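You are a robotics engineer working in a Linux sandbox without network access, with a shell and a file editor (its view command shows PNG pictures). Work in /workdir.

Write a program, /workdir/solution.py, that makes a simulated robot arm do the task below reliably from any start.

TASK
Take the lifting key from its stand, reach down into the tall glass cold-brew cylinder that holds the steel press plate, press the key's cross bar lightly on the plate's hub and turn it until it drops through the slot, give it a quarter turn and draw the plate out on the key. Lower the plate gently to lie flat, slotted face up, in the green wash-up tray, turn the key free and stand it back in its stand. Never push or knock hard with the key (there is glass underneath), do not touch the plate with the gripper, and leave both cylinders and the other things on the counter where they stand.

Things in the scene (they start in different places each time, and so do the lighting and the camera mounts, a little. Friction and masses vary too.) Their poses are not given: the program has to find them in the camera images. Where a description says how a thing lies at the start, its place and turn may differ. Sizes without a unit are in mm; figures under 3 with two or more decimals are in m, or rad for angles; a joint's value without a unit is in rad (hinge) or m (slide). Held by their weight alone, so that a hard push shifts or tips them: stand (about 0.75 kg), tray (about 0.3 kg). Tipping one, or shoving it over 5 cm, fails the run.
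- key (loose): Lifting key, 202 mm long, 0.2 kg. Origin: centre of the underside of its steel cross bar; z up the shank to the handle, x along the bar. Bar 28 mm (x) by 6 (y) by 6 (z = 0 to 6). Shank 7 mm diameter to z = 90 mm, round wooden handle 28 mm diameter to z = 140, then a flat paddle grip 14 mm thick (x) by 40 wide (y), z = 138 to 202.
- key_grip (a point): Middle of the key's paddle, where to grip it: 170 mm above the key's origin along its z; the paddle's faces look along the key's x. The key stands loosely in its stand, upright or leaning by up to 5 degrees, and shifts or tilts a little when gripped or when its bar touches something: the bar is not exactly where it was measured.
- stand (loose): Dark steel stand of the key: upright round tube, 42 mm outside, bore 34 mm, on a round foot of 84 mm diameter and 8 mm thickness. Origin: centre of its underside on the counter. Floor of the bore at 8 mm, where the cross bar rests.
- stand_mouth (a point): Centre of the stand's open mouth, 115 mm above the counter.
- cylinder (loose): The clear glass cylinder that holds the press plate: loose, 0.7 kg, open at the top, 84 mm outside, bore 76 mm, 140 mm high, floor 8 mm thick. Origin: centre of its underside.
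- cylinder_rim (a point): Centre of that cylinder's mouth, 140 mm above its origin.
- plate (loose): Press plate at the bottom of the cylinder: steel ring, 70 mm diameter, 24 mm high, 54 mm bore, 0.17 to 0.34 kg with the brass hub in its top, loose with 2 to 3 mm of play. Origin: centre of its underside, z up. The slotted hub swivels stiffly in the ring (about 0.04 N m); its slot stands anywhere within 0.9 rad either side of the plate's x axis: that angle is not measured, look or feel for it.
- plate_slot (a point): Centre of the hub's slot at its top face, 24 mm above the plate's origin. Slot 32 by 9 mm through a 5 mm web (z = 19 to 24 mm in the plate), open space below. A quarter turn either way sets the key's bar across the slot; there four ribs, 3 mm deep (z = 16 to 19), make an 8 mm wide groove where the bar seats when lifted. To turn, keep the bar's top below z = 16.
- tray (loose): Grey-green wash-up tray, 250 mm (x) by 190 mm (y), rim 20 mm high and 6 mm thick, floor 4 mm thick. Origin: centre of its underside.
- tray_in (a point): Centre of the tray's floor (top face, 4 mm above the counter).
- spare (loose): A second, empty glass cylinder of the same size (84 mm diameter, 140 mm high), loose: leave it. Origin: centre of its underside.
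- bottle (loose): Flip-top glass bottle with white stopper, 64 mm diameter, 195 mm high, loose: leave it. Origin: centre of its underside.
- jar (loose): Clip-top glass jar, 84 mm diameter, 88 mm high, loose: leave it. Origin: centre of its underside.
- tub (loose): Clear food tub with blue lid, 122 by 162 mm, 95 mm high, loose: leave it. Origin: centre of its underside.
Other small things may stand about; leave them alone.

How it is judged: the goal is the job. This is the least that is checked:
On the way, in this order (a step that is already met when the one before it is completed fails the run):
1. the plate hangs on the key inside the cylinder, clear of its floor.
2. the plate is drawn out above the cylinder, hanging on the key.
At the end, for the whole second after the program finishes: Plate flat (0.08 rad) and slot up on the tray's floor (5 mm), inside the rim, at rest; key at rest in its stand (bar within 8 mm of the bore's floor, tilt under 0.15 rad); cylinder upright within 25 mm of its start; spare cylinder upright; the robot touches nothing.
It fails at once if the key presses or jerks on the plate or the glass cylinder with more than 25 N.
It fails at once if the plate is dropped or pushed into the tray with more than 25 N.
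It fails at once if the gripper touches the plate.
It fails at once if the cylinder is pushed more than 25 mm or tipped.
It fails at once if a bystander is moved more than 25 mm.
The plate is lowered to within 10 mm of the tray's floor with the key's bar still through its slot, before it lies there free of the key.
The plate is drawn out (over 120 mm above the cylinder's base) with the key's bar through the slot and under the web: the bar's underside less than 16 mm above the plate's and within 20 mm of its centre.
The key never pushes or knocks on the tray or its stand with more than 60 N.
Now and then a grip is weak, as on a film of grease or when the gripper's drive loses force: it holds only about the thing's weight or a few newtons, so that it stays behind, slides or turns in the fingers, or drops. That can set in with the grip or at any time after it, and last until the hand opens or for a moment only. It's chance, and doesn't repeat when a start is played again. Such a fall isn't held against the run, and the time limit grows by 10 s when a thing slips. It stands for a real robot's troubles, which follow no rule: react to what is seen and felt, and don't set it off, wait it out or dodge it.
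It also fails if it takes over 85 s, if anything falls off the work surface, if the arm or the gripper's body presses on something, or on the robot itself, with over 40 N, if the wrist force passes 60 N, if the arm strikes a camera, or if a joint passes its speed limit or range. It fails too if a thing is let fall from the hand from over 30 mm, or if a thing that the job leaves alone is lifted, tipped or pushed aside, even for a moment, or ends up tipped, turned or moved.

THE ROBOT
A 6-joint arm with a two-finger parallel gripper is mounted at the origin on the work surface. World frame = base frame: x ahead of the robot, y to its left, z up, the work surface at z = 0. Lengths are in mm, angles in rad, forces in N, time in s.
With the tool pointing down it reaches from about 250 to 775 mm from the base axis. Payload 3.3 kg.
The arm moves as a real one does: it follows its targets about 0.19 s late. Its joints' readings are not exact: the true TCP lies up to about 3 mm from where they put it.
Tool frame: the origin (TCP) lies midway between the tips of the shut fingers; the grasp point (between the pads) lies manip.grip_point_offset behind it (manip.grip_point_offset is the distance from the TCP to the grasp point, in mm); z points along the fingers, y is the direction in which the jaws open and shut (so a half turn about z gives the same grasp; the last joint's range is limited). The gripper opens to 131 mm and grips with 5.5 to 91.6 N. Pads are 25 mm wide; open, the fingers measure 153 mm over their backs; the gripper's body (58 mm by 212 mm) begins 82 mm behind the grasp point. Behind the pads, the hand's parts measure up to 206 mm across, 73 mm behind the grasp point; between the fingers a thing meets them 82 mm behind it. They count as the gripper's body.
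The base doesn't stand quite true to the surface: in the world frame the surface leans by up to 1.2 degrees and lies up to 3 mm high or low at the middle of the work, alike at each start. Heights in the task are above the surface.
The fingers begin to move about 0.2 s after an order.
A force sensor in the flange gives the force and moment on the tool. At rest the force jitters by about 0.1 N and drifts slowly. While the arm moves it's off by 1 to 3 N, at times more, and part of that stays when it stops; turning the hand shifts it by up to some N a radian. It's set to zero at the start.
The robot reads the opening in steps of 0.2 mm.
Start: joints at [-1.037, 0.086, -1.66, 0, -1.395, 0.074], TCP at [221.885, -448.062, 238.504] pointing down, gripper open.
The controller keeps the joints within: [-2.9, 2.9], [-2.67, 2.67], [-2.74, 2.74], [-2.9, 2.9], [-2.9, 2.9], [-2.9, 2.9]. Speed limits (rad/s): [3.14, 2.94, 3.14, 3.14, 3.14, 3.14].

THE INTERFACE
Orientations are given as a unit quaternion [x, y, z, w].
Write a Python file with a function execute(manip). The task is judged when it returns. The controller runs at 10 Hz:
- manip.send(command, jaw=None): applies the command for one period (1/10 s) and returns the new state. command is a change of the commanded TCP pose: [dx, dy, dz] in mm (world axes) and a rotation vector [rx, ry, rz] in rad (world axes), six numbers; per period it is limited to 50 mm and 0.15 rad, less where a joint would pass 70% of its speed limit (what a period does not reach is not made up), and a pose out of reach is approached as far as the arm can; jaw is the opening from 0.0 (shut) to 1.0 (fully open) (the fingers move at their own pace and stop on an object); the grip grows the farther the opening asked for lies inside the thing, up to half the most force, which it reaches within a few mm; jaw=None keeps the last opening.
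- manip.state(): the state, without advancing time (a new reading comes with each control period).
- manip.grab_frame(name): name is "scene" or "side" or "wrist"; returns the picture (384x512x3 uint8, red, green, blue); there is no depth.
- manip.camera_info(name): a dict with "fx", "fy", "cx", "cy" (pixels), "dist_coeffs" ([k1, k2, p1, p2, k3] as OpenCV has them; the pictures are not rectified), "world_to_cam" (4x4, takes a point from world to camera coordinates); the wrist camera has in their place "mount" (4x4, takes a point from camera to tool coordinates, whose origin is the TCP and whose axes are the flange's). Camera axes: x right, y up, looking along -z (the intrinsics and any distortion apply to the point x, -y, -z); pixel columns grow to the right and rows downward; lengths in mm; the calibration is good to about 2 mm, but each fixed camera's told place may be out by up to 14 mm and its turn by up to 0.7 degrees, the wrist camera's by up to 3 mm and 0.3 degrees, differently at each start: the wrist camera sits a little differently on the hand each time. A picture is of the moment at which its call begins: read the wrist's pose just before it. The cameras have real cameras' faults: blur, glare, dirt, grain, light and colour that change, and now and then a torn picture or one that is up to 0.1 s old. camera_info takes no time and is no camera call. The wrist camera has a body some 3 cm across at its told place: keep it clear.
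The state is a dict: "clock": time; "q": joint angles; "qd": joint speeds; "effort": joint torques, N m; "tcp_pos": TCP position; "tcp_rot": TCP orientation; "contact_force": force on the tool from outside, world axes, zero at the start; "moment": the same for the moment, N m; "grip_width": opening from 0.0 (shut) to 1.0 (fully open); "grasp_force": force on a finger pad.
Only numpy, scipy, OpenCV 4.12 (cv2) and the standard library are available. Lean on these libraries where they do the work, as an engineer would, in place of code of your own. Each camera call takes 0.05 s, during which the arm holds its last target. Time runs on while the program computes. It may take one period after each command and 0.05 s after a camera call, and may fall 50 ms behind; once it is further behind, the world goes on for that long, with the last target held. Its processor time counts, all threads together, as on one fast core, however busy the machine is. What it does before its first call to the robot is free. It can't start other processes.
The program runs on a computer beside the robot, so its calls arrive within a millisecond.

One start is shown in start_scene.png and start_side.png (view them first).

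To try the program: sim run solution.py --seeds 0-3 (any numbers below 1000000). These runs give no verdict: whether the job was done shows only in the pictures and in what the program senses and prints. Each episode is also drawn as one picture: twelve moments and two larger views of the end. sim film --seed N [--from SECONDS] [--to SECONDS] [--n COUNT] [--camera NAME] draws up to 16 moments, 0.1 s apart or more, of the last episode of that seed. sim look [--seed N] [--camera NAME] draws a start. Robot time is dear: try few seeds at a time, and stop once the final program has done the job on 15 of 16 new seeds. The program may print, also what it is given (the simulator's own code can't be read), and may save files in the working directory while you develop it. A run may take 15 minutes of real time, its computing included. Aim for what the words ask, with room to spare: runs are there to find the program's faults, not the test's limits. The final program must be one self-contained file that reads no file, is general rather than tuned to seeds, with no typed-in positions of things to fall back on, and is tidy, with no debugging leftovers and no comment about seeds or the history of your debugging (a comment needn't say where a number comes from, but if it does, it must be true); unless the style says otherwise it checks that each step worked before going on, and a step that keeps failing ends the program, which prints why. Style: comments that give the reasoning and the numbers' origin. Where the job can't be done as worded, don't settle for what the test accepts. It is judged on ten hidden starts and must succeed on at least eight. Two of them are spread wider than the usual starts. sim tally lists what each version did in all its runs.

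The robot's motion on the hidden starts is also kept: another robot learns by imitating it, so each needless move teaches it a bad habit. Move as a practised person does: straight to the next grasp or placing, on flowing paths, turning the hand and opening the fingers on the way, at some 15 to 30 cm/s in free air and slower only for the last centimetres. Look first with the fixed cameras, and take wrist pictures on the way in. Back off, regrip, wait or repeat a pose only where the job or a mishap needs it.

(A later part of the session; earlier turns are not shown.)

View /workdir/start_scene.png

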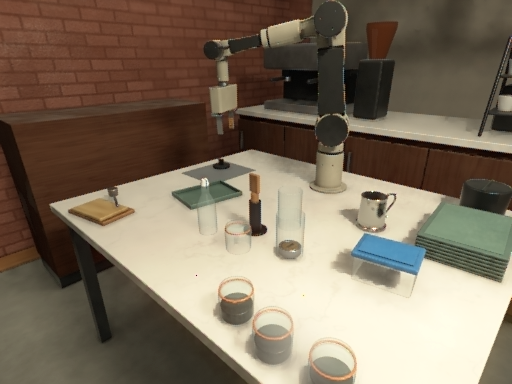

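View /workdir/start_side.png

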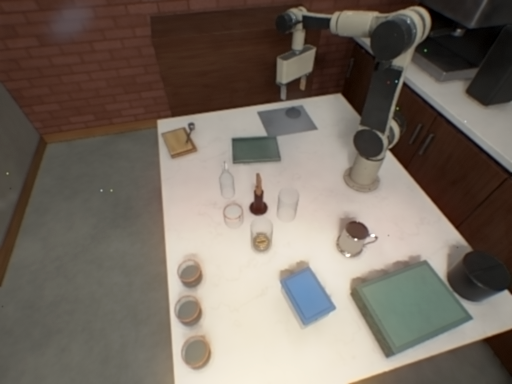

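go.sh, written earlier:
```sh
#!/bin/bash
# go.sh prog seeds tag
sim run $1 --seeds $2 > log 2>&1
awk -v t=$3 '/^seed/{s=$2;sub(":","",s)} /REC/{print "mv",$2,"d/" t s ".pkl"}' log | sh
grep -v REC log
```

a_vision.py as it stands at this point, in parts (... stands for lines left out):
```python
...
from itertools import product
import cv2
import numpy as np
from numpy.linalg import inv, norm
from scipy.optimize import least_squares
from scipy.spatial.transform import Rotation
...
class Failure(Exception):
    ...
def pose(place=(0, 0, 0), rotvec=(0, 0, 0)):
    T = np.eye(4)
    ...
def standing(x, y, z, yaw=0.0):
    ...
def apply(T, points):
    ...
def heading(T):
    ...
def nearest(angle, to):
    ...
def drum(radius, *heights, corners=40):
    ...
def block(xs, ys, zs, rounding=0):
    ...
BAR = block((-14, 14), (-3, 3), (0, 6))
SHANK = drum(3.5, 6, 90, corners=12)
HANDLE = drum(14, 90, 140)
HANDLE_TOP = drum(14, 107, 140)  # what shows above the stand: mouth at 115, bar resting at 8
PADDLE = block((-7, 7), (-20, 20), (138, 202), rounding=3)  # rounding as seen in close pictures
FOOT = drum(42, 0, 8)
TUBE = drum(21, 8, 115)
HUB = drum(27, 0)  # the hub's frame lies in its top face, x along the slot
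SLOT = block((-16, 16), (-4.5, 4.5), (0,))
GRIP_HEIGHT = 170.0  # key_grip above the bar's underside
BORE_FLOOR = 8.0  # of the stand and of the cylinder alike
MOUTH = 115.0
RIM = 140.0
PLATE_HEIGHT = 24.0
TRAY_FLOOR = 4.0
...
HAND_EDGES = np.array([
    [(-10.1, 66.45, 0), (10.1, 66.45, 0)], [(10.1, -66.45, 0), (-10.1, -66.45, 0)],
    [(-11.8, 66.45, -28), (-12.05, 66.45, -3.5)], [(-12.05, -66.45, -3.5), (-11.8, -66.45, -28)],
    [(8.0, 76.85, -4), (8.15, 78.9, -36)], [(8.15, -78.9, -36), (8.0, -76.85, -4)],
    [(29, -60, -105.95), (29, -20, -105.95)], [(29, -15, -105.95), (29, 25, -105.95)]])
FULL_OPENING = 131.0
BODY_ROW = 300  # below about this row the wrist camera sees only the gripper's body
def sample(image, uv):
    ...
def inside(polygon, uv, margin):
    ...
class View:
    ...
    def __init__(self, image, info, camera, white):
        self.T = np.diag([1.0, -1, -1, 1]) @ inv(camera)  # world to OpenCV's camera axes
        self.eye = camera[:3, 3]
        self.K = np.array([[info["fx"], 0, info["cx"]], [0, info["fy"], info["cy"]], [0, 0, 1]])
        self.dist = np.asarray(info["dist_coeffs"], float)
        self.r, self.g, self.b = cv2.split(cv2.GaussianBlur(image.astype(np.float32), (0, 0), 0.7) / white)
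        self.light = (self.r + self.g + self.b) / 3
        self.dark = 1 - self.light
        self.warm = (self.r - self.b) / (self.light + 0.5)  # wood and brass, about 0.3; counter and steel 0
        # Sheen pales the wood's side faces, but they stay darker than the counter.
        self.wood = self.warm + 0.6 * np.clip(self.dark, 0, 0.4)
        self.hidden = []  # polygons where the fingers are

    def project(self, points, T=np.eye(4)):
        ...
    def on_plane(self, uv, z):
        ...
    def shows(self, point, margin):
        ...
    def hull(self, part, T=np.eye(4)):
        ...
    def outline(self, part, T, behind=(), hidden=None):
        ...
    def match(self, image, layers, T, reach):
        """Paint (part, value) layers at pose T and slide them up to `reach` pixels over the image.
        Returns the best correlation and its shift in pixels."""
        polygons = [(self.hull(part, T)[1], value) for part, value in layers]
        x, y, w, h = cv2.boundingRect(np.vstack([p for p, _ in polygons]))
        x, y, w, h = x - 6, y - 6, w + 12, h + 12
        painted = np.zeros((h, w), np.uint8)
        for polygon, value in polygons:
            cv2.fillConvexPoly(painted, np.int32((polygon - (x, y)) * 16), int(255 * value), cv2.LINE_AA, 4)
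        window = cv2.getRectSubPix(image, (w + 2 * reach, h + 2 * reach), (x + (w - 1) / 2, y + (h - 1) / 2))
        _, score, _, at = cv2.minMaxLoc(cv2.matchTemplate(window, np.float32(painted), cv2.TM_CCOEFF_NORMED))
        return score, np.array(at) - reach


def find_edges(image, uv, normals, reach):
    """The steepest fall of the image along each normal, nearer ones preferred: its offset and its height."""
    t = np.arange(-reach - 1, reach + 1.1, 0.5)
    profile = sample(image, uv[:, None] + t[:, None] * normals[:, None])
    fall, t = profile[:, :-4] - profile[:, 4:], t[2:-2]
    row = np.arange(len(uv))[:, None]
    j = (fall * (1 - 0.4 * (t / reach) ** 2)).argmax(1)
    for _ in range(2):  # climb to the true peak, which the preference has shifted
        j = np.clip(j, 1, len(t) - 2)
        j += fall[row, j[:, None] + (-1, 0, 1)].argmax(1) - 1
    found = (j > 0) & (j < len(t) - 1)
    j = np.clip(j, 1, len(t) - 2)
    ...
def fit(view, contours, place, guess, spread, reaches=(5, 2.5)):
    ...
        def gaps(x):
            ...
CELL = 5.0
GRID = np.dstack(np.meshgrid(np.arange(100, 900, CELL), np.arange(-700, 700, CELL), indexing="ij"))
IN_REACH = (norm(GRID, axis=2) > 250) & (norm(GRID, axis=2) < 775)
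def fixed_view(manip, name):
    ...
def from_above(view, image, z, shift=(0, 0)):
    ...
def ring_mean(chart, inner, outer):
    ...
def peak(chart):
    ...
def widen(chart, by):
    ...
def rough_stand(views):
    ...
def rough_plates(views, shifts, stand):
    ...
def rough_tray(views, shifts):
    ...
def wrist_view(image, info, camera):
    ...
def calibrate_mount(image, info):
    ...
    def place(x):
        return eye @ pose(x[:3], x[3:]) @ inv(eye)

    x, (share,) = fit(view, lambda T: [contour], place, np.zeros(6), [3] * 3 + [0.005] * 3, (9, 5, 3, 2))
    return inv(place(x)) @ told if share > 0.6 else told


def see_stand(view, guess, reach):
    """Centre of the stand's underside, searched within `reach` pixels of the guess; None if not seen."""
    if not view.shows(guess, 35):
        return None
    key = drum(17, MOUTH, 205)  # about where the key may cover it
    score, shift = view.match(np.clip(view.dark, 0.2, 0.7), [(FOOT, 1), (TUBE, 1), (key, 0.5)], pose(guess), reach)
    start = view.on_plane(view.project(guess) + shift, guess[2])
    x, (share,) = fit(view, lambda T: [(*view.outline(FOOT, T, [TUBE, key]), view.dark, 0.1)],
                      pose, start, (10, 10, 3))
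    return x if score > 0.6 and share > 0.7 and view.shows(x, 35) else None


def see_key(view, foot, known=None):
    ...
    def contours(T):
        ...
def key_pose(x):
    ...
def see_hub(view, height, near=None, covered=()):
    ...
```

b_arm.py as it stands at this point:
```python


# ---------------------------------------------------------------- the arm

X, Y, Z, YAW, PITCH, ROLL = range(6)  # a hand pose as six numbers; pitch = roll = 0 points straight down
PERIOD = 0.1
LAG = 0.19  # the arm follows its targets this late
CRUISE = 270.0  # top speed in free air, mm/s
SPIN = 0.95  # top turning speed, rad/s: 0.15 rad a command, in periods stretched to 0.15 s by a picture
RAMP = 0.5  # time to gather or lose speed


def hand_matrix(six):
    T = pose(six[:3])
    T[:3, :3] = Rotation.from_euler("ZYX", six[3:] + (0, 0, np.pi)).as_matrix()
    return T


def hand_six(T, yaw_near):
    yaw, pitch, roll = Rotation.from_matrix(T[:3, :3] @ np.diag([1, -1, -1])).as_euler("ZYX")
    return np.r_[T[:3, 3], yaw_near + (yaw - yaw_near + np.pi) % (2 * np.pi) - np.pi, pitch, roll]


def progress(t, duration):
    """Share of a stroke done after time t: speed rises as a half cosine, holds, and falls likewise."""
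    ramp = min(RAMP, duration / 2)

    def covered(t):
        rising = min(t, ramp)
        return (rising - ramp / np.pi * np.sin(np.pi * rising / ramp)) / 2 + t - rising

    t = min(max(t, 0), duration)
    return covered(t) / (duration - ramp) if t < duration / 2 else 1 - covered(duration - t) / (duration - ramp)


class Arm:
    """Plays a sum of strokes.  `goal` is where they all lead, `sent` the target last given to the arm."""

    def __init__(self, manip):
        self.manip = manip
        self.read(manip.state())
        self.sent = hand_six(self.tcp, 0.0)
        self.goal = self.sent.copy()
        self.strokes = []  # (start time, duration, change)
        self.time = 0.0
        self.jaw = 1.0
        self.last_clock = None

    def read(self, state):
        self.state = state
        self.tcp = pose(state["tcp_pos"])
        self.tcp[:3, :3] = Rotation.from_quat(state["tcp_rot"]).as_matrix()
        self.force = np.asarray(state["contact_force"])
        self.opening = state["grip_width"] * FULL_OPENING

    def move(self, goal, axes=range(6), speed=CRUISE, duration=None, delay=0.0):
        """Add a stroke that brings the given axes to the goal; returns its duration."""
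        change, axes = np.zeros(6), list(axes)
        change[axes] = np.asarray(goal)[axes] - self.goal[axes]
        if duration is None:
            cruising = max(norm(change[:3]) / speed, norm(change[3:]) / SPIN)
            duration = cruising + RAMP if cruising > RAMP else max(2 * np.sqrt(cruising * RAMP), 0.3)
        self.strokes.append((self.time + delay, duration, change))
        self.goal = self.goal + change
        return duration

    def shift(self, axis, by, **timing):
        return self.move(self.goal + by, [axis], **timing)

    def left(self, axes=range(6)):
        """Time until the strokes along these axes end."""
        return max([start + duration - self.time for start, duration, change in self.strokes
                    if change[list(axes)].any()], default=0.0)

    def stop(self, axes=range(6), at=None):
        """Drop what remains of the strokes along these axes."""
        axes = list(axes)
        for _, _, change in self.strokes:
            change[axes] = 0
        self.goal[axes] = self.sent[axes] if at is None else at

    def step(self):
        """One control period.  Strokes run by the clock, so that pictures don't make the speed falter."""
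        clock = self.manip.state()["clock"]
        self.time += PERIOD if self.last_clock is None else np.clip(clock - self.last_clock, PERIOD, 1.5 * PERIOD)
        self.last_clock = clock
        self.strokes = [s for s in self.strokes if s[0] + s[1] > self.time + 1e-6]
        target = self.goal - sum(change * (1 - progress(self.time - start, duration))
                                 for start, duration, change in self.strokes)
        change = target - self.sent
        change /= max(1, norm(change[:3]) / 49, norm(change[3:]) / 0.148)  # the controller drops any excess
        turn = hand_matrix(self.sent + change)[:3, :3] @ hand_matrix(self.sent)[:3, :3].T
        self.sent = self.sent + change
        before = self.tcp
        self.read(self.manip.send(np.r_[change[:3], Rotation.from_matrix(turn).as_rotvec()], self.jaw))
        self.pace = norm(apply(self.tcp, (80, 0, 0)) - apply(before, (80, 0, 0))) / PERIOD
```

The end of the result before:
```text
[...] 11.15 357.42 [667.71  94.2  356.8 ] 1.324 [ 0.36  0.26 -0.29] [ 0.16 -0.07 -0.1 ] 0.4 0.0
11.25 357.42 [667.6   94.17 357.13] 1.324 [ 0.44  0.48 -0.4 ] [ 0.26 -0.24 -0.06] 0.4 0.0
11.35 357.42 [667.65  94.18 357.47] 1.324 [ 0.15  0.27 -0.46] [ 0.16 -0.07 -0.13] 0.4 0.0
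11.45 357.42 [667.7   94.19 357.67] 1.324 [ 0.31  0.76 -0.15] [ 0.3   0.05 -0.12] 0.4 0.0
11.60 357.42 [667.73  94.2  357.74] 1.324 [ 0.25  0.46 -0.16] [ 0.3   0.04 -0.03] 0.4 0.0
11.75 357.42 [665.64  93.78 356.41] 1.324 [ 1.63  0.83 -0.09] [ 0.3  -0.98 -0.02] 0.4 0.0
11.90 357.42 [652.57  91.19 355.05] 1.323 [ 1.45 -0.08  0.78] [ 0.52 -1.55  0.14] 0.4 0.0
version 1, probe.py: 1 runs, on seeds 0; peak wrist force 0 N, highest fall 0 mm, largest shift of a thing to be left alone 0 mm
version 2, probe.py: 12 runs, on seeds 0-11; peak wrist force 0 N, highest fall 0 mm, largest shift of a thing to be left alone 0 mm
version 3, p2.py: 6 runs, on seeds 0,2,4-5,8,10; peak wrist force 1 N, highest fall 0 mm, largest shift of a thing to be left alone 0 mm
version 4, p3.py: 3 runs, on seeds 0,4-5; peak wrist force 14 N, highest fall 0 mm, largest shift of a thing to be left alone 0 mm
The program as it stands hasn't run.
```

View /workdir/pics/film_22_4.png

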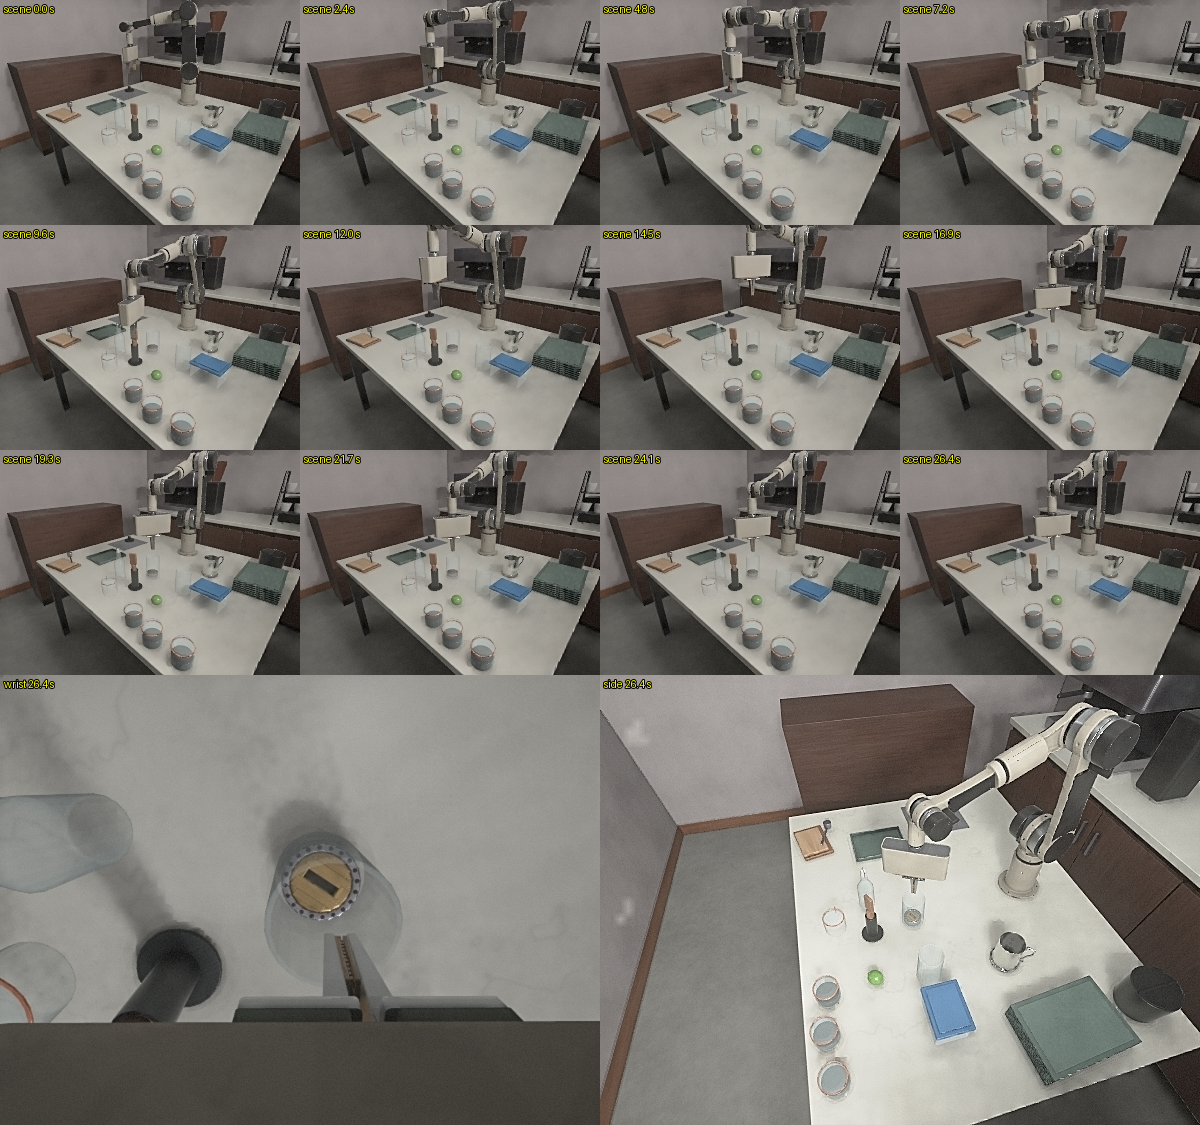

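```bash
cd /workdir; python3 - <<'E'
s=open('a_vision.py').read()
s=s[:s.index('def see_stand')]
s=s.replace("""        self.hidden = []""","""        self.brass = np.minimum(self.r, self.g) - self.b - np.maximum(self.g - self.r, 0)  # 0.4; wood 0.1
        self.hidden = []""")
s+='''def see_stand(view, guess, key=()):
    """Centres of the stand's underside and of its mouth, searched near the guess for the former.
    `key` are the polygons of the key in the hand; without them the key is taken to stand in it."""
    if not view.shows(guess, 35):
        return None
    plug = [] if key else [drum(17, MOUTH, 205)]
    layers = [(FOOT, 1), (TUBE, 1)] + [(part, 0.5) for part in plug]
    score, shift = view.match(np.clip(view.dark, 0.2, 0.7), layers, pose(guess), 10 if key else 35)
    hidden = view.hidden + list(key)

    def contours(T):
        return [(*view.outline(FOOT, T, [TUBE] + plug, hidden), view.dark, 0.1),
                (*view.outline(TUBE, T, [FOOT] + plug, hidden), view.dark, 0.1)]

    def place(x):
        return pose(x[:3], (x[3], x[4], 0))

    start = view.on_plane(view.project(guess) + shift, guess[2])
    x, shares = fit(view, contours, place, [*start, 0, 0], (10, 10, 3, 0.005, 0.005))
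    if score < 0.5 or shares[0] < 0.7 or not view.shows(x[:3], 35):
        return None
    return apply(place(x), [(0, 0, 0), (0, 0, MOUTH)])


def key_pose(x):
    """From (x, y of key_grip, z of the bar when upright, yaw, lean towards x, lean towards y)."""
    return pose((x[0], x[1], x[2] + GRIP_HEIGHT), (-x[5], x[4], 0)) @ standing(0, 0, -GRIP_HEIGHT, x[3])


def see_key(view, foot, handle, reach):
    """The six numbers of key_pose for the key standing with its bar near `foot`; None if not seen."""
    def contours(T):
        return [(*view.outline(PADDLE, T, [handle]), view.wood, 0.05),
                (*view.outline(handle, T, [PADDLE]), view.wood, 0.05)]

    grip = foot + (0, 0, GRIP_HEIGHT)
    if not view.shows(grip, 40):
        return None
    warm = view.without(view.warm - np.maximum(view.brass - 0.15, 0), view.hidden)
    score, shift, yaw = view.match_turned(warm, [(PADDLE, 1), (handle, 1)], foot, reach)
    start = view.on_plane(view.project(grip) + shift, grip[2])
    x, shares = fit(view, contours, key_pose, [*start[:2], foot[2], yaw, *(start - grip)[:2] / GRIP_HEIGHT],
                    (10, 10, 1, 0.5, 0.01, 0.01), (6, 4, 2.5))
    return x if score > 0.6 and shares[0] > 0.55 else None


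def see_hub(view, height, near=None, key=()):
    """The slot's centre in the plane at `height`, and its yaw: (x, y, z, yaw), or None if not seen.
    The whole picture is searched unless `near` gives these four roughly."""
    hidden = view.hidden + list(key)
    if near is None:
        brass = view.without(view.brass, hidden)
        at = cv2.minMaxLoc(cv2.blur(brass, (31, 31)) - cv2.blur(brass, (71, 71)))[3]
        place = view.on_plane(at, height)
        score, shift, yaw = view.match_turned(brass, [(HUB, 1), (SLOT, 0)], place, 10)
        if score < 0.7:
            return None
        near = [*view.on_plane(view.project(place) + shift, height), yaw]
    hole = view.dark - view.brass
    x, shares = fit(view, lambda T: [(*view.outline(HUB, T, hidden=hidden), view.brass, 0.05),
                                     (*view.outline(SLOT, T, hidden=hidden), hole, 0.1)],
                    lambda x: standing(*x), near, (10, 10, 3, 0.3), (7, 4, 2.5))
    # The fitted height rests on apparent size and is good to some mm only; the line of sight is exact.
    return np.r_[view.on_plane(view.project(x[:3]), height), x[3]] if shares[0] > 0.6 and shares[1] > 0.4 else None


# The key in the hand: its x along the jaws' travel, its z against the fingers.
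KEY_AXES = np.array([[0, 1, 0, 0], [1, 0, 0, 0], [0, 0, -1, 0], [0, 0, 0, 1.0]])
SWING = 4  # of the six numbers below, the turn in the plane of the pads


def held_pose(x):
    """The key in the tool frame, from the place of key_grip and a rotation vector about it."""
    return pose(x[:3], x[3:]) @ KEY_AXES @ pose((0, 0, -GRIP_HEIGHT))


def see_held(view, tcp, held, bar_shows):
    """The six numbers of held_pose.  The pads fix all but the swing and the place in their own plane;
    the handle alone tells only the swing."""
    steel = view.dark - 2 * view.warm  # falls from the bar both to the counter and to brass
    reddish = view.wood - view.brass

    def contours(T):
        parts = [(*view.outline(HANDLE, T, [PADDLE]), reddish, 0.05)]
        if bar_shows:
            parts += [(*view.outline(BAR, T, [SHANK, HANDLE]), steel, 0.06),
                      (*view.outline(SHANK, T, [BAR, HANDLE]), steel, 0.06)]
        return parts

    spread = (0.5, 0.2, 0.01, 0.002, 0.05, 0.002) if bar_shows else (0.01, 0.01, 0.01, 1e-4, 0.05, 1e-4)
    x, shares = fit(view, contours, lambda x: tcp @ held_pose(x), held, spread, (7, 4, 2.5))
    return x if shares[:2].min() > 0.5 else None


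def see_slide(view, tcp, held):
    """How much lower than `held` the key hangs, from the far top edge of the paddle.  In a sound grip
    that edge lies behind the gripper's body; it comes into view when the key slides down."""
    slides = np.arange(-10.0, 45.0)
    edge = np.array([[(across, -20, 201 - slide) for across in (2, 3, 4)] for slide in slides])
    uv = view.project(edge, tcp @ held_pose(held))
    fall = (sample(view.wood, uv - (0, 3)) - sample(view.wood, uv + (0, 3))).mean(1)
    fall[uv[:, 0, 1] > view.project(HAND_EDGES[-1].mean(0), tcp)[1] - 6] = 0
    fall[sample(view.warm, uv + (0, 5)).mean(1) > 0.1] = 0  # a shadow's edge on the wood
    return slides[fall.argmax()] if fall.max() > 0.15 else 0.0
'''
s=s.replace('''        return score, np.array(at) - reach
''','''        return score, np.array(at) - reach

    def match_turned(self, image, layers, place, reach):
        """As match, for an upright thing of unknown yaw; returns that too."""
        return max(((*self.match(image, layers, standing(*place, yaw), reach), yaw)
                    for yaw in np.arange(0, np.pi, np.pi / 12)), key=lambda found: found[0])

    @staticmethod
    def without(image, polygons):
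        image = image.copy()
        image[BODY_ROW:] = 0
        for polygon in polygons:
            cv2.fillConvexPoly(image, np.int32(polygon), 0)
        return image
''')
s=s.replace("float)\n        self.r,","float)\n        self.image = image  # DBG\n        self.r,")
open('a_vision.py','w').write(s)

s=open('b_arm.py').read()
s=s[:s.index('class Arm')]
s=s.replace('''RAMP = 0.5  # time to gather or lose speed
''','''RAMP = 0.5  # time to gather or lose speed
ACCELERATION = 600.0  # up and down, mm/s^2: 6 % more load on the grip
LEVEL, TILT = [X, Y], [PITCH, ROLL]
''')
s+='''class Arm:
    """Sideways motion and turning are a sum of strokes, which all lead to `goal`.  The height follows
    an aim of its own, since it must be able to creep and to stop at a touch."""

    def __init__(self, manip):
        self.manip = manip
        self.read(manip.state())
        self.sent = hand_six(self.tcp, 0.0)  # the target last given to the arm
        self.goal = self.sent.copy()
        self.strokes = []  # (start time, duration, change)
        self.time, self.last_clock = 0.0, None
        self.jaw = FULL_OPENING
        self.climb = 0.0  # present vertical speed
        self.rise_to(self.sent[Z])

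    def read(self, state):
        self.tcp = pose(state["tcp_pos"])
        self.tcp[:3, :3] = Rotation.from_quat(state["tcp_rot"]).as_matrix()
        self.push = state["contact_force"][2]  # upward
        self.opening = state["grip_width"] * FULL_OPENING
        self.squeeze = state["grasp_force"]

    def steer(self, goal, axes, at_least=0.0):
        """Bring these axes to the goal's values, by a stroke that blends into those under way."""
        change = np.zeros(6)
        change[axes] = np.asarray(goal)[axes] - self.goal[axes]
        if norm(change[:3]) < 0.2 and norm(change[3:]) < 0.002:
            return
        cruising = max(norm(change[:3]) / CRUISE, norm(change[3:]) / SPIN)
        duration = cruising + RAMP if cruising > RAMP else 2 * np.sqrt(cruising * RAMP)
        self.strokes.append((self.time, max(duration, self.left(axes), at_least, 0.3), change))
        self.goal += change

    def rise_to(self, z, top=CRUISE, passing=0.0):
        """Aim for a height, up or down, to stop there or to arrive at the speed `passing`."""
        self.aim = (z, top, passing)

    def left(self, axes):
        """Time until the strokes along these axes end."""
        return max([start + duration - self.time for start, duration, change in self.strokes
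                    if change[axes].any()], default=0.0)

    def off(self, axes):
        """How far the hand, as measured, is from the goal along these axes."""
        return norm((hand_six(self.tcp, self.goal[YAW]) - self.goal)[axes])

    def hold(self, z):
        """Put the height target at z at once."""
        self.goal[Z], self.climb = z, 0.0
        self.rise_to(z)

    def halt(self):
        self.strokes, self.goal = [], self.sent.copy()
        self.hold(self.sent[Z])

    def step(self):
        """One control period.  Motion runs by the clock, so that pictures don't make its speed falter."""
        clock = self.manip.state()["clock"]
        dt = PERIOD if self.last_clock is None else np.clip(clock - self.last_clock, PERIOD, 1.5 * PERIOD)
        self.time, self.last_clock = self.time + dt, clock

        z, top, passing = self.aim
        way = z - self.goal[Z]
        # Braking ends in a taper, which leaves the lagging arm time to slow down as well.
        speed = min(top, max(passing, 8) + min(4 * abs(way), np.sqrt(ACCELERATION * abs(way))), abs(way) / dt + passing)
        self.climb += np.clip(np.sign(way) * speed - self.climb, -2 * ACCELERATION * dt * (self.climb > 0)
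                              - ACCELERATION * dt * (self.climb <= 0), ACCELERATION * dt * (1 + (self.climb < 0)))
        self.goal[Z] += self.climb * dt

        self.strokes = [s for s in self.strokes if s[0] + s[1] > self.time + 1e-6]
        target = self.goal - sum(change * (1 - progress(self.time - start, duration))
                                 for start, duration, change in self.strokes)
        change = target - self.sent
        change /= max(1, norm(change[:3]) / 49, norm(change[3:]) / 0.148)  # the controller drops any excess
        turn = hand_matrix(self.sent + change)[:3, :3] @ hand_matrix(self.sent)[:3, :3].T
        self.sent = self.sent + change
        self.read(self.manip.send(np.r_[change[:3], Rotation.from_matrix(turn).as_rotvec()],
                                  self.jaw / FULL_OPENING))
'''
s=s.replace('''        self.climb += np.clip(np.sign(way) * speed - self.climb, -2 * ACCELERATION * dt * (self.climb > 0)
                              - ACCELERATION * dt * (self.climb <= 0), ACCELERATION * dt * (1 + (self.climb < 0)))
''','''        wanted = np.sign(way) * speed - self.climb
        limit = ACCELERATION * dt * (2 if wanted * self.climb < 0 else 1)  # braking may be brisker
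        self.climb += np.clip(wanted, -limit, limit)
''')
open('b_arm.py','w').write(s)
E
cat > c_job.py <<'E'


# ---------------------------------------------------------------- the job

OPEN = 50.0  # 18 mm of room on either side of the 14 mm paddle
FIRM = 32.0  # pad force: a sound grip reads 46 N, half of the gripper's most
TRAVEL = 210.0  # the lowest point of the load clears the 195 mm bottle
LEAN = 0.021  # the counter's steepest slope, 1.2 degrees
CREEP = 8.0  # towards glass: at the measured 7 N/mm, stopping 0.2 s late costs about 11 N
TOUCH = 2.0  # well above the sensor's 0.3 N of noise while creeping
PRESS = 3.0  # light enough that friction does not drag the hub round with the bar
ASKEW = 0.35  # the bar lands this far turned from the slot, so that both its ends rest on the hub
TURN_DEPTH = 19.0  # of the bar's underside below the hub's top: 5 mm from both ribs and floor
HANG = 11.0  # the same when the plate hangs on the bar
WRIST_RANGE = 2.0  # how far the hand may face away from straight outward; the joint allows 2.9
TRIES = 4


class Slip(Exception):
    """The key has slid in the fingers or left them."""


class Sightings:
    """The median of the last three measurements, which outvotes a stale or torn picture."""

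    def __init__(self, yaw_index=None):
        self.yaw_index, self.recent, self.value = yaw_index, [], None

    def add(self, found):
        if found is None:
            return False
        if self.yaw_index is not None and self.value is not None:
            found[self.yaw_index] = nearest(found[self.yaw_index], self.value[self.yaw_index])
        self.recent = self.recent[-2:] + [found]
        self.value = np.median(self.recent, axis=0)
        return True


def outward(place):
    return np.arctan2(place[1], place[0])


def ceiling(place):
    """Highest TCP at this place: the links reach 864 mm (here with 12 to spare) from a shoulder
    that is level with the wrist when the TCP is at -69 mm, as fitted to the joint readings."""
    return np.sqrt(852 ** 2 - min(norm(place[:2]), 775) ** 2) - 69


class Job:
    def __init__(self, manip):
        self.manip = manip
        self.grip_offset = manip.grip_point_offset
        self.info = manip.camera_info("wrist")
        self.mount = calibrate_mount(manip.grab_frame("wrist"), self.info)

        # The two cameras' errors are mostly shifts, and the stand, which both see well, reveals them.
        views = [fixed_view(manip, name) for name in ("scene", "side")]
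        finds = rough_stand(views)
        self.rough = np.mean(finds, axis=0)
        shifts = [find - self.rough for find in finds]
        self.plate_guesses = rough_plates(views, shifts, self.rough)
        self.tray = rough_tray(views, shifts)

        self.arm = Arm(manip)
        self.stand = np.r_[self.rough, 0]  # centre of its underside
        self.hub = Sightings(yaw_index=3)
        self.hub_height = None  # once felt
        self.held = None  # the numbers of held_pose while the key is in the hand
        self.slid = 0.0
        self.slides = [0.0, 0.0]
        self.sense = 1  # of the turn in the slot

    # ------------------------------------------------------------ seeing and feeling on the move

    def log(self, *a):  # DBG
        print("%5.1f" % self.manip.state()["clock"], *[np.round(x, 2) if not isinstance(x, str) and x is not None else x for x in a])  # DBG

    def look(self):
        tcp, half = self.arm.tcp, self.arm.opening / 2
        view = wrist_view(self.manip.grab_frame("wrist"), self.info, tcp @ self.mount)
        for side in (-1, 1):  # each finger, and the carriage it rides on
            view.hidden += [view.hull(block((-13, 13), (side * half, side * (half + 13)), (-70, 0)), tcp)[1]]
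        view.hidden.append(np.float32([(0, 278), (512, 278), (512, 384), (0, 384)]))
        self.manip.views.append((self.manip.state()["clock"], view)) if hasattr(self.manip, "views") else 0  # DBG
        return view

    def ticks(self, limit, what):
        """Control periods for one step of the job, which must be over within `limit` seconds."""
        end = self.arm.time + limit
        while self.arm.time < end:
            self.arm.step()
            if self.held is not None and self.arm.opening < 9:  # the paddle is 14 thick
                raise Slip
            yield
        raise Failure(f"could not {what}")

    def watch_key(self, bar_shows):
        """Take a picture and follow the key in the hand.  Returns the view and the key's polygons in it."""
        view, tcp = self.look(), self.arm.tcp
        self.slides = [self.slides[1], see_slide(view, tcp, self.held)]
        if min(self.slides) > 4:  # twice running, and beyond this measurement's error
            self.log("slide", self.slides)  # DBG
            self.held[Z] += self.slides[1]
            self.slid += self.slides[1]
            self.slides = [0.0, 0.0]
        found = see_held(view, tcp, self.held, bar_shows) if self.slides[1] <= 4 else None
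        if found is not None:
            self.held += 0.5 * (found - self.held)
        parts = [SHANK, HANDLE, PADDLE] + [BAR] * bar_shows
        return view, [view.hull(part, self.key())[1] for part in parts]

    def weak(self):
        return self.arm.squeeze < FIRM or self.slid > 8

    def key(self):
        return self.arm.tcp @ held_pose(self.held)

    def bar(self):
        return self.key()[:3, 3]

    def hand_for(self, x, y, z, yaw):
        """The hand's six numbers that hold the key upright with its bar at x, y, z, the hand facing `yaw`."""
        return hand_six(standing(x, y, z, yaw - np.pi / 2) @ inv(held_pose(self.held)), yaw)

    def reach(self):
        """Height of the TCP above the bar."""
        return self.hand_for(0, 0, 0, 0)[Z]

    def steer_bar(self, place, yaw, at_least=0.0):
        goal = self.hand_for(place[0], place[1], 0, yaw)
        self.arm.steer(goal, LEVEL, at_least)
        self.arm.steer(goal, TILT)
        self.arm.steer(goal, [YAW], at_least)

    def bar_to(self, z, **speeds):
        self.arm.rise_to(z + self.reach(), **speeds)

    def bar_target(self):
        """The height of the bar as commanded, which the bar itself follows LAG later."""
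        return self.arm.sent[Z] - self.reach()

    def cruise_height(self, below, *places):
        return min([TRAVEL + below] + [ceiling(place) - self.reach() for place in places])

    def creep(self, z, speed, threshold=TOUCH):
        """Lower the bar to z, or until the upward force grows by the threshold; tells whether it did.
        The sensor's offset wanders, so the force is compared with that of the moments before."""
        arm, before = self.arm, [self.arm.push]
        for _ in self.ticks(10, "lower the key"):
            self.free = np.median(before[-6:-1] or before)
            if arm.push - self.free > threshold + (len(before) < 3):  # braking has not quite died down at first
                self.touch = self.bar()[2]
                return True
            if self.bar_target() <= z + 0.1:
                return False
            before.append(arm.push)
            self.bar_to(z, top=speed, passing=speed)

    def ease(self):
        """End a push at once: the target had run on into the obstacle."""
        self.arm.hold(self.arm.tcp[2, 3] - 0.4)

    def feel_way_down(self, place, yaw, depth, seconds):
        """Press lightly and let the bar wander outward from `place`, turning to and fro, until it has sunk
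        by `depth` and bears on nothing.  Tells whether it did; it starts with a second's plain pressing."""
        arm, level, start = self.arm, self.bar()[2], None
        for _ in self.ticks(seconds + 5, "feel for the opening"):
            force = arm.push - self.free
            if self.bar()[2] < level - depth and force < TOUCH:
                arm.halt()
                return True
            # A third of the force's error per period, at 7 N/mm, is stable in spite of the lag.
            arm.hold(arm.goal[Z] + (-0.5 if force < 1 and start is not None else np.clip(0.045 * (force - PRESS), -0.2, 1)))
            if start is None and arm.left([YAW]) < 0.15:
                start = arm.time
            t = 0 if start is None else arm.time - start - 0.7
            if t > seconds:
                return False
            if t > 0 and force > 1:
                radius, angle = min(0.7 + 0.6 * t, 3.5), 4.0 * t
                spot = place[:2] + radius * np.array([np.cos(angle), np.sin(angle)])
                arm.strokes = []
                arm.goal[LEVEL + [YAW]] = self.hand_for(*spot, 0, yaw + 0.08 * np.sin(2.5 * t))[LEVEL + [YAW]]

    # ------------------------------------------------------------ taking the key

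    def grasp_pose(self, key, foot, in_stand):
        """The hand's six numbers for gripping the key seen as `key`, its bar near `foot`."""
        yaw = nearest(key[3] + np.pi / 2, self.arm.goal[YAW])
        if abs(yaw - outward(foot)) > WRIST_RANGE:
            yaw = nearest(yaw, outward(foot))
        if in_stand:
            # The closing pads right the key, and the bore leaves it only 3 mm of room that way.
            along = np.array([np.cos(yaw), np.sin(yaw)])
            key = [*(foot[:2] + along * (along @ (key[:2] - foot[:2]))), foot[2], 0, 0, 0]
        T = key_pose([*key[:3], yaw - np.pi / 2, *key[4:]])
        return hand_six(T @ inv(held_pose([0, 0, -self.grip_offset, 0, 0, 0])), yaw)

    def take_key(self, foot=None):
        """Fly in over the key, looking, and grip it: in its stand, or else with its bar near `foot`."""
        arm, in_stand = self.arm, foot is None
        stand, key = Sightings(), Sightings(yaw_index=3)
        if in_stand:
            foot = self.stand + (0, 0, BORE_FLOOR)
        self.held, arm.jaw, goal = None, OPEN, None
        arm.rise_to(min(foot[2] + 280, ceiling(foot)))  # 80 mm over the key, for a good view of it
        if norm(arm.goal[LEVEL] - foot[:2]) > 100:
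            arm.steer([*foot, outward(foot), 0, 0], LEVEL + [YAW])
        patience = arm.time + arm.left(LEVEL) + 2.5
        for _ in self.ticks(15, "reach the key"):
            clearance = arm.tcp[2, 3] - foot[2] - 202  # of the fingertips over the key's top
            if goal is None or clearance > 0:
                view = self.look()
                if in_stand and stand.add(see_stand(view, self.stand)):
                    self.stand = stand.value[0].copy()
                    foot = self.stand + (0, 0, BORE_FLOOR)
                if stand.value is not None or not in_stand:
                    key.add(see_key(view, foot, *((HANDLE_TOP, 20) if in_stand else (HANDLE, 50))))
                if self.hub_height is None:
                    self.hub.add(see_hub(view, self.stand[2] + BORE_FLOOR + PLATE_HEIGHT))
            if key.value is None:
                if arm.time > patience:
                    return False
                continue
            goal = self.grasp_pose(key.value, foot, in_stand)
            for axes in (LEVEL, [YAW], TILT):
                arm.steer(goal, axes)
            lined_up = len(key.recent) > 2 and arm.off(LEVEL) < 10 and arm.off([YAW]) < 0.3
            if lined_up or clearance < 0:
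                arm.rise_to(goal[Z], top=150)
            elif arm.left(LEVEL) < 0.9:
                arm.rise_to(foot[2] + 215, top=150)
            if abs(arm.tcp[2, 3] - goal[Z]) < 5 and arm.left(LEVEL + [YAW]) < 0.1:  # the fingers start late
                break
        self.log("stand", self.stand, "key", key.value, "hub", self.hub.value)  # DBG
        self.close(foot[2])
        return True

    def close(self, floor):
        """Shut the fingers on the key, which rests at the height `floor`; afresh if the grip is weak."""
        arm = self.arm
        for _ in range(TRIES):
            arm.jaw, widths = 0.0, []
            for _ in self.ticks(3, "shut the fingers"):
                widths.append(arm.opening)
                if len(widths) > 3 and np.ptp(widths[-2:]) < 0.5 and (arm.squeeze > 1 or arm.opening < 2):
                    break
            self.log("grip", arm.opening, arm.squeeze)  # DBG
            if 11 < arm.opening < 17 and arm.squeeze > FIRM:
                depth = (arm.tcp[2, 3] - floor) / -arm.tcp[2, 2] - GRIP_HEIGHT
                self.held = np.array([0, 0, depth, 0, 0, 0.0])
                self.slid, self.slides = 0.0, [0.0, 0.0]
                return
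            if arm.opening < 11 or arm.opening > 17:
                raise Slip
            self.let_go(30)
        raise Failure("the grip stays weak")

    def let_go(self, width=OPEN):
        self.held, self.arm.jaw = None, width
        for _ in self.ticks(3, "open the fingers"):
            if self.arm.opening > min(width - 4, 34):
                return

    def regrip(self, floor):
        """Set the key down on what lies below it, at the height `floor`, and take a fresh grip there."""
        arm = self.arm
        self.log("regrip", self.slid, arm.squeeze)  # DBG
        arm.halt()
        for _ in self.ticks(6, "set the key down"):
            self.watch_key(bar_shows=False)
            self.bar_to(floor + 8, top=120, passing=CREEP)
            if self.bar_target() < floor + 8.5:
                break
        self.creep(floor - 6, CREEP)
        self.ease()
        place, yaw = self.bar(), arm.goal[YAW]
        self.let_go(30)
        self.held = np.array([0, 0, -self.grip_offset, 0, 0, 0.0])
        self.steer_bar(place, yaw)
        self.bar_to(floor, top=100)
        self.held = None
        for _ in self.ticks(3, "return to the grip"):
            if abs(arm.tcp[2, 3] - arm.aim[0]) < 4:
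                break
        self.close(floor)

    # ------------------------------------------------------------ into the slot

    def rise_clear(self, floor, clear, height, bar_shows):
        """Draw the key straight up from `floor` towards `height`, until the bar is about to pass `clear`."""
        for _ in self.ticks(10, "lift the key"):
            self.bar_to(height)
            self.watch_key(bar_shows and self.bar()[2] > clear)
            if self.weak():
                self.regrip(floor)
            elif self.bar_target() > min(clear, height - 1):
                return

    def follow_hub(self, view, polygons, height):
        known = self.hub.value
        found = None if known is None else see_hub(view, height, [*known[:2], height, known[3]], polygons)
        if found is None and self.bar()[2] > RIM:
            found = see_hub(view, height, key=polygons)
        return self.hub.add(found)

    def entry_yaw(self):
        """The hand's yaw with the bar along the slot, and the sense in which to turn into it and on."""
        slot, here, radial = self.hub.value[3] + np.pi / 2, self.arm.goal[YAW], outward(self.hub.value)
        options = [(nearest(slot, here) + half_turns * np.pi, sense) for half_turns in (-1, 0, 1) for sense in (-1, 1)]
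        return min(options, key=lambda o: abs(o[0] - o[1] * ASKEW - here) + 10 * max(
            0, abs(o[0] - o[1] * ASKEW - radial) - WRIST_RANGE, abs(o[0] + o[1] * np.pi / 2 - radial) - WRIST_RANGE))

    def reach_hub(self):
        """Carry the key to the cylinder and down to just above the hub; returns the slot's yaw for the hand."""
        arm, entry, sightings, arrived = self.arm, None, 0, 0
        guesses = [guess + self.stand[:2] - self.rough for guess in self.plate_guesses]
        for _ in self.ticks(25, "bring the key to the plate"):
            view, polygons = self.watch_key(bar_shows=True)
            height = self.hub_height or self.stand[2] + BORE_FLOOR + PLATE_HEIGHT
            sightings += self.follow_hub(view, polygons, height)
            hub = self.hub.value
            arrived = arrived + 1 if arm.off(LEVEL) < 5 and sightings < 2 else 0
            if hub is None:
                place = guesses[0]
                self.steer_bar(place, np.clip(arm.goal[YAW], *(outward(place) + np.array([-1, 1]) * WRIST_RANGE)))
            else:
                place = hub[:2]
                entry, self.sense = self.entry_yaw() if entry is None else (nearest(hub[3] + np.pi / 2, entry), self.sense)
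                self.steer_bar(place, entry - self.sense * ASKEW)
            if arrived > 5:  # nothing here: on to the next guess
                guesses, self.hub, entry, arrived = guesses[hub is None:], Sightings(yaw_index=3), None, 0
                if not guesses:
                    raise Failure("the plate was not found")
            # The hub lies 24 mm above the floor of the stand, give or take the counter's slope.
            doubt = 3 + (0 if self.hub_height else LEAN * norm(place - self.stand[:2])) + 4 * (self.slid > 0)
            inside_rim = self.bar_target() < RIM + 5
            if inside_rim or (sightings > 1 and arm.off(LEVEL) < 14):  # the bore leaves the handle 24 mm
                turning = arm.left([YAW]) > 0.9
                self.bar_to(height + doubt + 25 * turning, top=200, passing=0 if turning else CREEP)
            elif sightings > 1 and arm.off(LEVEL) < 80:
                self.bar_to(RIM + 15)
            else:
                self.bar_to(self.cruise_height(0, place, self.bar()))
            if self.bar_target() < height + doubt + 1:
                return entry, height - doubt - 4

    def enter_slot(self):
        """Land the bar on the hub, and turn it under a light press until it drops through."""
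        arm = self.arm
        for _ in range(TRIES):
            entry, lowest = self.reach_hub()
            self.log("over hub", self.hub.value, "held", self.held, self.held[4]*57.3)  # DBG
            if self.creep(lowest, CREEP):
                self.ease()
                self.hub_height = self.touch
                # Bar and hub are now equally far from the camera, so one picture lines them up exactly.
                arm.step()
                view, polygons = self.watch_key(bar_shows=True)
                last, self.hub = self.hub.value, Sightings(yaw_index=3)
                seen = see_hub(view, self.hub_height, last, polygons)
                self.hub.add(last if seen is None else np.r_[seen[:3], last[3]])  # the bar hides much of the slot
                self.log("touch", self.touch, seen, "bar", self.bar(), "held", self.held, self.held[4]*57.3)  # DBG
                self.steer_bar(self.hub.value, entry, at_least=0.8)
                if self.sink(entry):
                    return
            self.bar_to(self.bar()[2] + 40)  # from where the slot can be seen again
            for _ in self.ticks(3, "back off"):
                if self.bar_target() > arm.aim[0] - self.reach() - 1:
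                    break
        raise Failure("the bar does not pass through the slot")

    def sink(self, yaw):
        place = self.hub.value
        for _ in range(3):
            if not self.feel_way_down(place, yaw, 0.8, 6):
                return False
            self.log("dropped", self.bar(), self.arm.goal[YAW] - yaw)  # DBG
            # The shank is 1 mm thicker than the bar and may yet catch, 6 mm down.
            if not self.creep(self.hub_height - 8, 10, threshold=3):
                return True
            self.ease()
            place, yaw = self.bar(), self.arm.goal[YAW]
        return False

    # ------------------------------------------------------------ the plate

    def turn_bar(self, level, offset):
        """With the bar below the ribs, turn it about the hub's centre to `offset` from the slot's line."""
        arm, height = self.arm, level + TURN_DEPTH
        yaw = None
        for _ in self.ticks(10, "turn the key in the plate"):
            self.bar_to(level, top=40)
            view, polygons = self.watch_key(bar_shows=False)
            self.follow_hub(view, polygons, height)
            hub = self.hub.value
            if yaw is None and self.bar_target() < level + 4.5:
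                self.log("turn", hub, self.bar(), self.held[4]*57.3)  # DBG
                yaw = arm.goal[YAW] + self.sense * 0.3 * (1 - 2 * self.in_place(offset))
                yaw = nearest(hub[3] + np.pi / 2 + offset, arm.goal[YAW] + self.sense * 0.8)
            if yaw is not None:
                if arm.left([YAW]) > 0.5 and offset == 0:
                    yaw = nearest(hub[3] + np.pi / 2 + offset, yaw)
                self.steer_bar(hub, yaw)
                if arm.off([YAW]) < 0.03 and arm.left([YAW]) < 0.35:
                    self.log("turned", hub, self.bar(), heading(self.key()), self.held[4]*57.3)  # DBG
                    return

    def in_place(self, offset):
        return 0

    def plate_follows(self, view, polygons, resting):
        """Whether the plate is seen hanging on the bar (True), or still lying as `resting` (False)."""
        hanging = np.r_[self.bar() + (0, 0, HANG), resting[3]]
        for guess in (hanging, resting):
            found = see_hub(view, guess[2], guess, polygons)
            if found is not None:
                at = view.project(found[:3])
                return norm(at - view.project(hanging[:3])) < norm(at - view.project(resting[:3]))
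        return None

    def lift_from_plate(self, level, with_plate, clear, height, top):
        """Lift the key from the turning level.  Returns False if the plate does not do as `with_plate` says."""
        resting, votes = self.hub.value.copy(), []
        for _ in self.ticks(12, "lift the key"):
            risen = self.bar()[2] - level
            self.bar_to(height, top=30 if self.bar_target() < level + 12 else top if votes else 70)
            view, polygons = self.watch_key(bar_shows=not with_plate and risen > 30)
            if self.weak() and (with_plate or risen < 20):
                raise Slip
            if 28 < risen and len(votes) < 3:  # by now the two cases lie 5 pixels apart
                votes.append(self.plate_follows(view, polygons, resting))
                self.log("follows", str(votes[-1]), risen, self.arm.push)  # DBG
                if votes.count(not with_plate) > 1:
                    return False
            if self.bar_target() > min(clear, height - 1) and len(votes) > 2:
                if with_plate not in votes:
                    raise Failure("cannot see where the plate is")
                return True

    def draw_plate(self):
        level = self.hub_height - TURN_DEPTH
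        self.turn_bar(level, np.pi / 2)
        below = PLATE_HEIGHT - HANG
        rim = self.hub_height - PLATE_HEIGHT - BORE_FLOOR + RIM
        return self.lift_from_plate(level, True, rim + below + 8, self.cruise_height(below, self.bar(), self.spot()), 150)

    def spot(self):
        """Where the plate is to lie: the tray's middle, or up to 30 mm nearer if that is at arm's length."""
        middle = self.tray + self.stand[:2] - self.rough
        return middle * (1 - np.clip(norm(middle) - 690, 0, 30) / norm(middle))

    def lay_plate(self):
        arm, spot, below = self.arm, self.spot(), PLATE_HEIGHT - HANG
        slot_to_hand = self.hub.value[3] - arm.goal[YAW]
        yaw = np.clip(arm.goal[YAW], *(outward(spot) + np.array([-1, 1]) * WRIST_RANGE))
        floor = self.hub_height - PLATE_HEIGHT - BORE_FLOOR + TRAY_FLOOR
        doubt = 4 + LEAN * norm(spot - self.hub.value[:2])
        height = self.cruise_height(below, self.bar(), spot)
        self.steer_bar(spot, yaw)
        for _ in self.ticks(12, "bring the plate to the tray"):
            self.watch_key(bar_shows=False)
            if arm.off(LEVEL) < 90:  # the target, which leads the hand, is then over the tray
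                self.bar_to(floor + below + doubt, passing=15)
            else:
                self.bar_to(height)
            if self.bar_target() < floor + below + doubt + 1:
                break
        self.settle(floor - doubt - 6)
        self.hub = Sightings(yaw_index=3)
        self.hub.add(np.r_[self.bar()[:2], self.hub_height, yaw + slot_to_hand])

    def settle(self, lowest):
        """Lower until the tray takes the plate's weight (at least 1.7 N), then on to the turning level."""
        if not self.creep(lowest, 15, threshold=1.1):
            raise Failure("the plate does not come to rest in the tray")
        self.hub_height = self.touch + HANG + 1  # it is felt about 1 mm late
        self.log("landed", self.touch, self.arm.push - self.free)  # DBG
        if self.creep(self.hub_height - TURN_DEPTH, 15, threshold=3):  # the bar is on the floor already
            self.ease()
            self.hub_height = self.touch + PLATE_HEIGHT

    def free_key(self):
        arm = self.arm
        self.sense = np.sign(outward(self.bar()) - arm.goal[YAW]) or 1
        for _ in range(TRIES):
            level = self.hub_height - TURN_DEPTH
            self.turn_bar(level, 0)
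            if self.weak():
                self.regrip(self.hub_height - PLATE_HEIGHT)
                continue
            if self.lift_from_plate(level, False, 90, self.cruise_height(0, self.bar(), self.stand), CRUISE):
                return
            for _ in self.ticks(5, "lower the plate again"):
                self.bar_to(level + 14, top=80, passing=15)
                if self.bar_target() < level + 15:
                    break
            self.settle(level - 12)
        raise Failure("the key does not come free of the plate")

    # ------------------------------------------------------------ putting the key back

    def return_key(self):
        arm, stand, base = self.arm, Sightings(), self.stand[2]
        yaw = np.clip(arm.goal[YAW], *(outward(self.stand) + np.array([-1, 1]) * WRIST_RANGE))
        foot, mouth = self.stand, self.stand + (0, 0, MOUTH)
        height = self.cruise_height(0, self.bar(), foot)
        for _ in self.ticks(12, "bring the key to its stand"):
            view, polygons = self.watch_key(bar_shows=arm.off(LEVEL) > 15)
            found = see_stand(view, foot, polygons)
            if found is not None:  # heights are known better from the grip than from apparent size
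                stand.add(np.array([view.on_plane(view.project(p), z) for p, z in zip(found, (base, base + MOUTH))]))
                foot, mouth = stand.value
            self.steer_bar(mouth, yaw)
            above = base + MOUTH + 4 + 4 * (self.slid > 0)
            if arm.off(LEVEL) < 2:
                self.bar_to(above, top=150, passing=15)
            else:
                self.bar_to(RIM + 15 if arm.off(LEVEL) < 80 else height) if arm.off(LEVEL) > 25 else self.bar_to(above + 8, top=150)
            if self.bar_target() < above + 1:
                break
        self.log("over stand", foot, mouth, self.bar(), len(stand.recent), "held", self.held, self.held[4]*57.3)  # DBG
        # Slowly while the bar passes the mouth, and again while the handle does, 90 mm later.
        self.pass_mouth(base + MOUTH - 7 - 4 * (self.slid > 0), mouth, yaw)
        for _ in self.ticks(5, "lower the key into its stand"):
            self.bar_to(above - 90, top=150, passing=15)
            if self.bar_target() < above - 89:
                break
        self.pass_mouth(base + BORE_FLOOR + 8, self.bar(), yaw)
        self.creep(base + BORE_FLOOR - 6, 10)
        self.log("floor", self.bar(), arm.push - self.free)  # DBG
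        self.ease()

    def pass_mouth(self, z, place, yaw):
        while self.creep(z, 15, threshold=3):
            self.ease()
            self.log("caught", self.bar())  # DBG
            if not self.feel_way_down(place, yaw, 1.2, 8):
                raise Failure("the key does not go into its stand")
            place = self.bar()

    def leave(self):
        arm = self.arm
        self.let_go()
        arm.rise_to(arm.goal[Z] + 75, top=200)  # the fingertips end 30 mm above the key
        for _ in self.ticks(3, "leave the key"):
            if abs(arm.tcp[2, 3] - arm.aim[0]) < 3:
                break

    def run(self):
        if not self.take_key():
            raise Failure("the key is not to be seen in its stand")
        floor = self.stand[2] + BORE_FLOOR
        self.rise_clear(floor, self.stand[2] + MOUTH + 12, self.cruise_height(0, self.stand), True)
        self.enter_slot()
        if self.weak():
            self.regrip(self.hub_height - PLATE_HEIGHT)
        self.log("draw", str(self.draw_plate()))
        self.lay_plate()
        self.free_key()
        self.return_key()
        self.leave()


def execute(manip):
    try:
        Job(manip).run()
    except Failure as why:
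        print("Stopped:", why)
E
cat > dev_tail.py <<'E'

_execute=execute
def execute(manip):
    import traceback
    np.set_printoptions(suppress=True,linewidth=200)
    m=Rec(manip); m.views=[]
    try: _execute(m)
    except Exception: print(traceback.format_exc())
    finally:
        m.notes=[(t,getattr(v,'dbg',[])) for t,v in m.views]; m.save()
E
cat > mk.sh <<'E'
cat a_vision.py b_arm.py c_job.py rec.py dev_tail.py > dev.py
E
sh mk.sh; ./go.sh dev.py 0,4,5 h
```

```text
seed 0: ran (6.55 s, 0.6 s of it while the program computed)
  peaks (forces smoothed over 0.04 s; joint_speed as a share of its limit): {'wrist_N': 7.15, 'joint_speed': 0.25}
  printed:
      4.6 stand [606.74 127.82  -5.8 ] key [605.53 129.68   3.35   2.26  -0.03  -0.01] hub [496.7  115.25  29.56   1.57]
      5.1 grip 13.76 45.79
    Traceback (most recent call last):
      File "/workdir/dev.py", line 1159, in execute
        try: _execute(m)
             ~~~~~~~~^^^
      File "/workdir/dev.py", line 1138, in execute
        Job(manip).run()
        ~~~~~~~~~~~~~~^^
      File "/workdir/dev.py", line 1125, in run
        self.rise_clear(floor, self.stand[2] + MOUTH + 12, self.cruise_height(0, self.stand), True)
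        ~~~~~~~~~~~~~~~^^^^^^^^^^^^^^^^^^^^^^^^^^^^^^^^^^^^^^^^^^^^^^^^^^^^^^^^^^^^^^^^^^^^^^^^^^^^
      File "/workdir/dev.py", line 865, in rise_clear
        self.watch_key(bar_shows and self.bar()[2] > clear)
        ~~~~~~~~~~~~~~^^^^^^^^^^^^^^^^^^^^^^^^^^^^^^^^^^^^^
      File "/workdir/dev.py", line 680, in watch_key
        parts = [SHANK, HANDLE, PADDLE] + [BAR] * bar_shows
                                          ~~~~~~^~~~~~~~~~~
    TypeError: can't multiply sequence by non-int of type 'numpy.bool'
    
seed 4: ran (7.08 s, 0.23 s of it while the program computed)
  peaks (forces smoothed over 0.04 s; joint_speed as a share of its limit): {'wrist_N': 7.8, 'joint_speed': 0.32}
  printed:
      5.1 stand [667.69  93.37  -6.98] key [666.43  95.1    1.54   0.44  -0.03   0.02] hub [500.3   76.28  24.91   2.05]
      5.6 grip 13.76 45.76
    Traceback (most recent call last):
      File "/workdir/dev.py", line 1159, in execute
        try: _execute(m)
             ~~~~~~~~^^^
      File "/workdir/dev.py", line 1138, in execute
        Job(manip).run()
        ~~~~~~~~~~~~~~^^
      File "/workdir/dev.py", line 1125, in run
        self.rise_clear(floor, self.stand[2] + MOUTH + 12, self.cruise_height(0, self.stand), True)
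        ~~~~~~~~~~~~~~~^^^^^^^^^^^^^^^^^^^^^^^^^^^^^^^^^^^^^^^^^^^^^^^^^^^^^^^^^^^^^^^^^^^^^^^^^^^^
      File "/workdir/dev.py", line 865, in rise_clear
        self.watch_key(bar_shows and self.bar()[2] > clear)
        ~~~~~~~~~~~~~~^^^^^^^^^^^^^^^^^^^^^^^^^^^^^^^^^^^^^
      File "/workdir/dev.py", line 680, in watch_key
        parts = [SHANK, HANDLE, PADDLE] + [BAR] * bar_shows
                                          ~~~~~~^~~~~~~~~~~
    TypeError: can't multiply sequence by non-int of type 'numpy.bool'
    
seed 5: ran (6.37 s, 0.17 s of it while the program computed)
  peaks (forces smoothed over 0.04 s; joint_speed as a share of its limit): {'wrist_N': 7.44, 'joint_speed': 0.32}
  printed:
      4.4 stand [456.24 222.08  -8.15] key [456.39 223.26   0.98   2.65  -0.02  -0.02] hub [422.42  96.23  18.64  -0.04]
      4.9 grip 13.76 45.74
    Traceback (most recent call last):
      File "/workdir/dev.py", line 1159, in execute
        try: _execute(m)
             ~~~~~~~~^^^
      File "/workdir/dev.py", line 1138, in execute
        Job(manip).run()
        ~~~~~~~~~~~~~~^^
      File "/workdir/dev.py", line 1125, in run
        self.rise_clear(floor, self.stand[2] + MOUTH + 12, self.cruise_height(0, self.stand), True)
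        ~~~~~~~~~~~~~~~^^^^^^^^^^^^^^^^^^^^^^^^^^^^^^^^^^^^^^^^^^^^^^^^^^^^^^^^^^^^^^^^^^^^^^^^^^^^
      File "/workdir/dev.py", line 865, in rise_clear
        self.watch_key(bar_shows and self.bar()[2] > clear)
        ~~~~~~~~~~~~~~^^^^^^^^^^^^^^^^^^^^^^^^^^^^^^^^^^^^^
      File "/workdir/dev.py", line 680, in watch_key
        parts = [SHANK, HANDLE, PADDLE] + [BAR] * bar_shows
                                          ~~~~~~^~~~~~~~~~~
    TypeError: can't multiply sequence by non-int of type 'numpy.bool'
    
seed 0 drawn, picture: /workdir/pics/film_25_0.png
seed 4 drawn, picture: /workdir/pics/film_25_4.png
seed 5 drawn, picture: /workdir/pics/film_25_5.png
3 run
```

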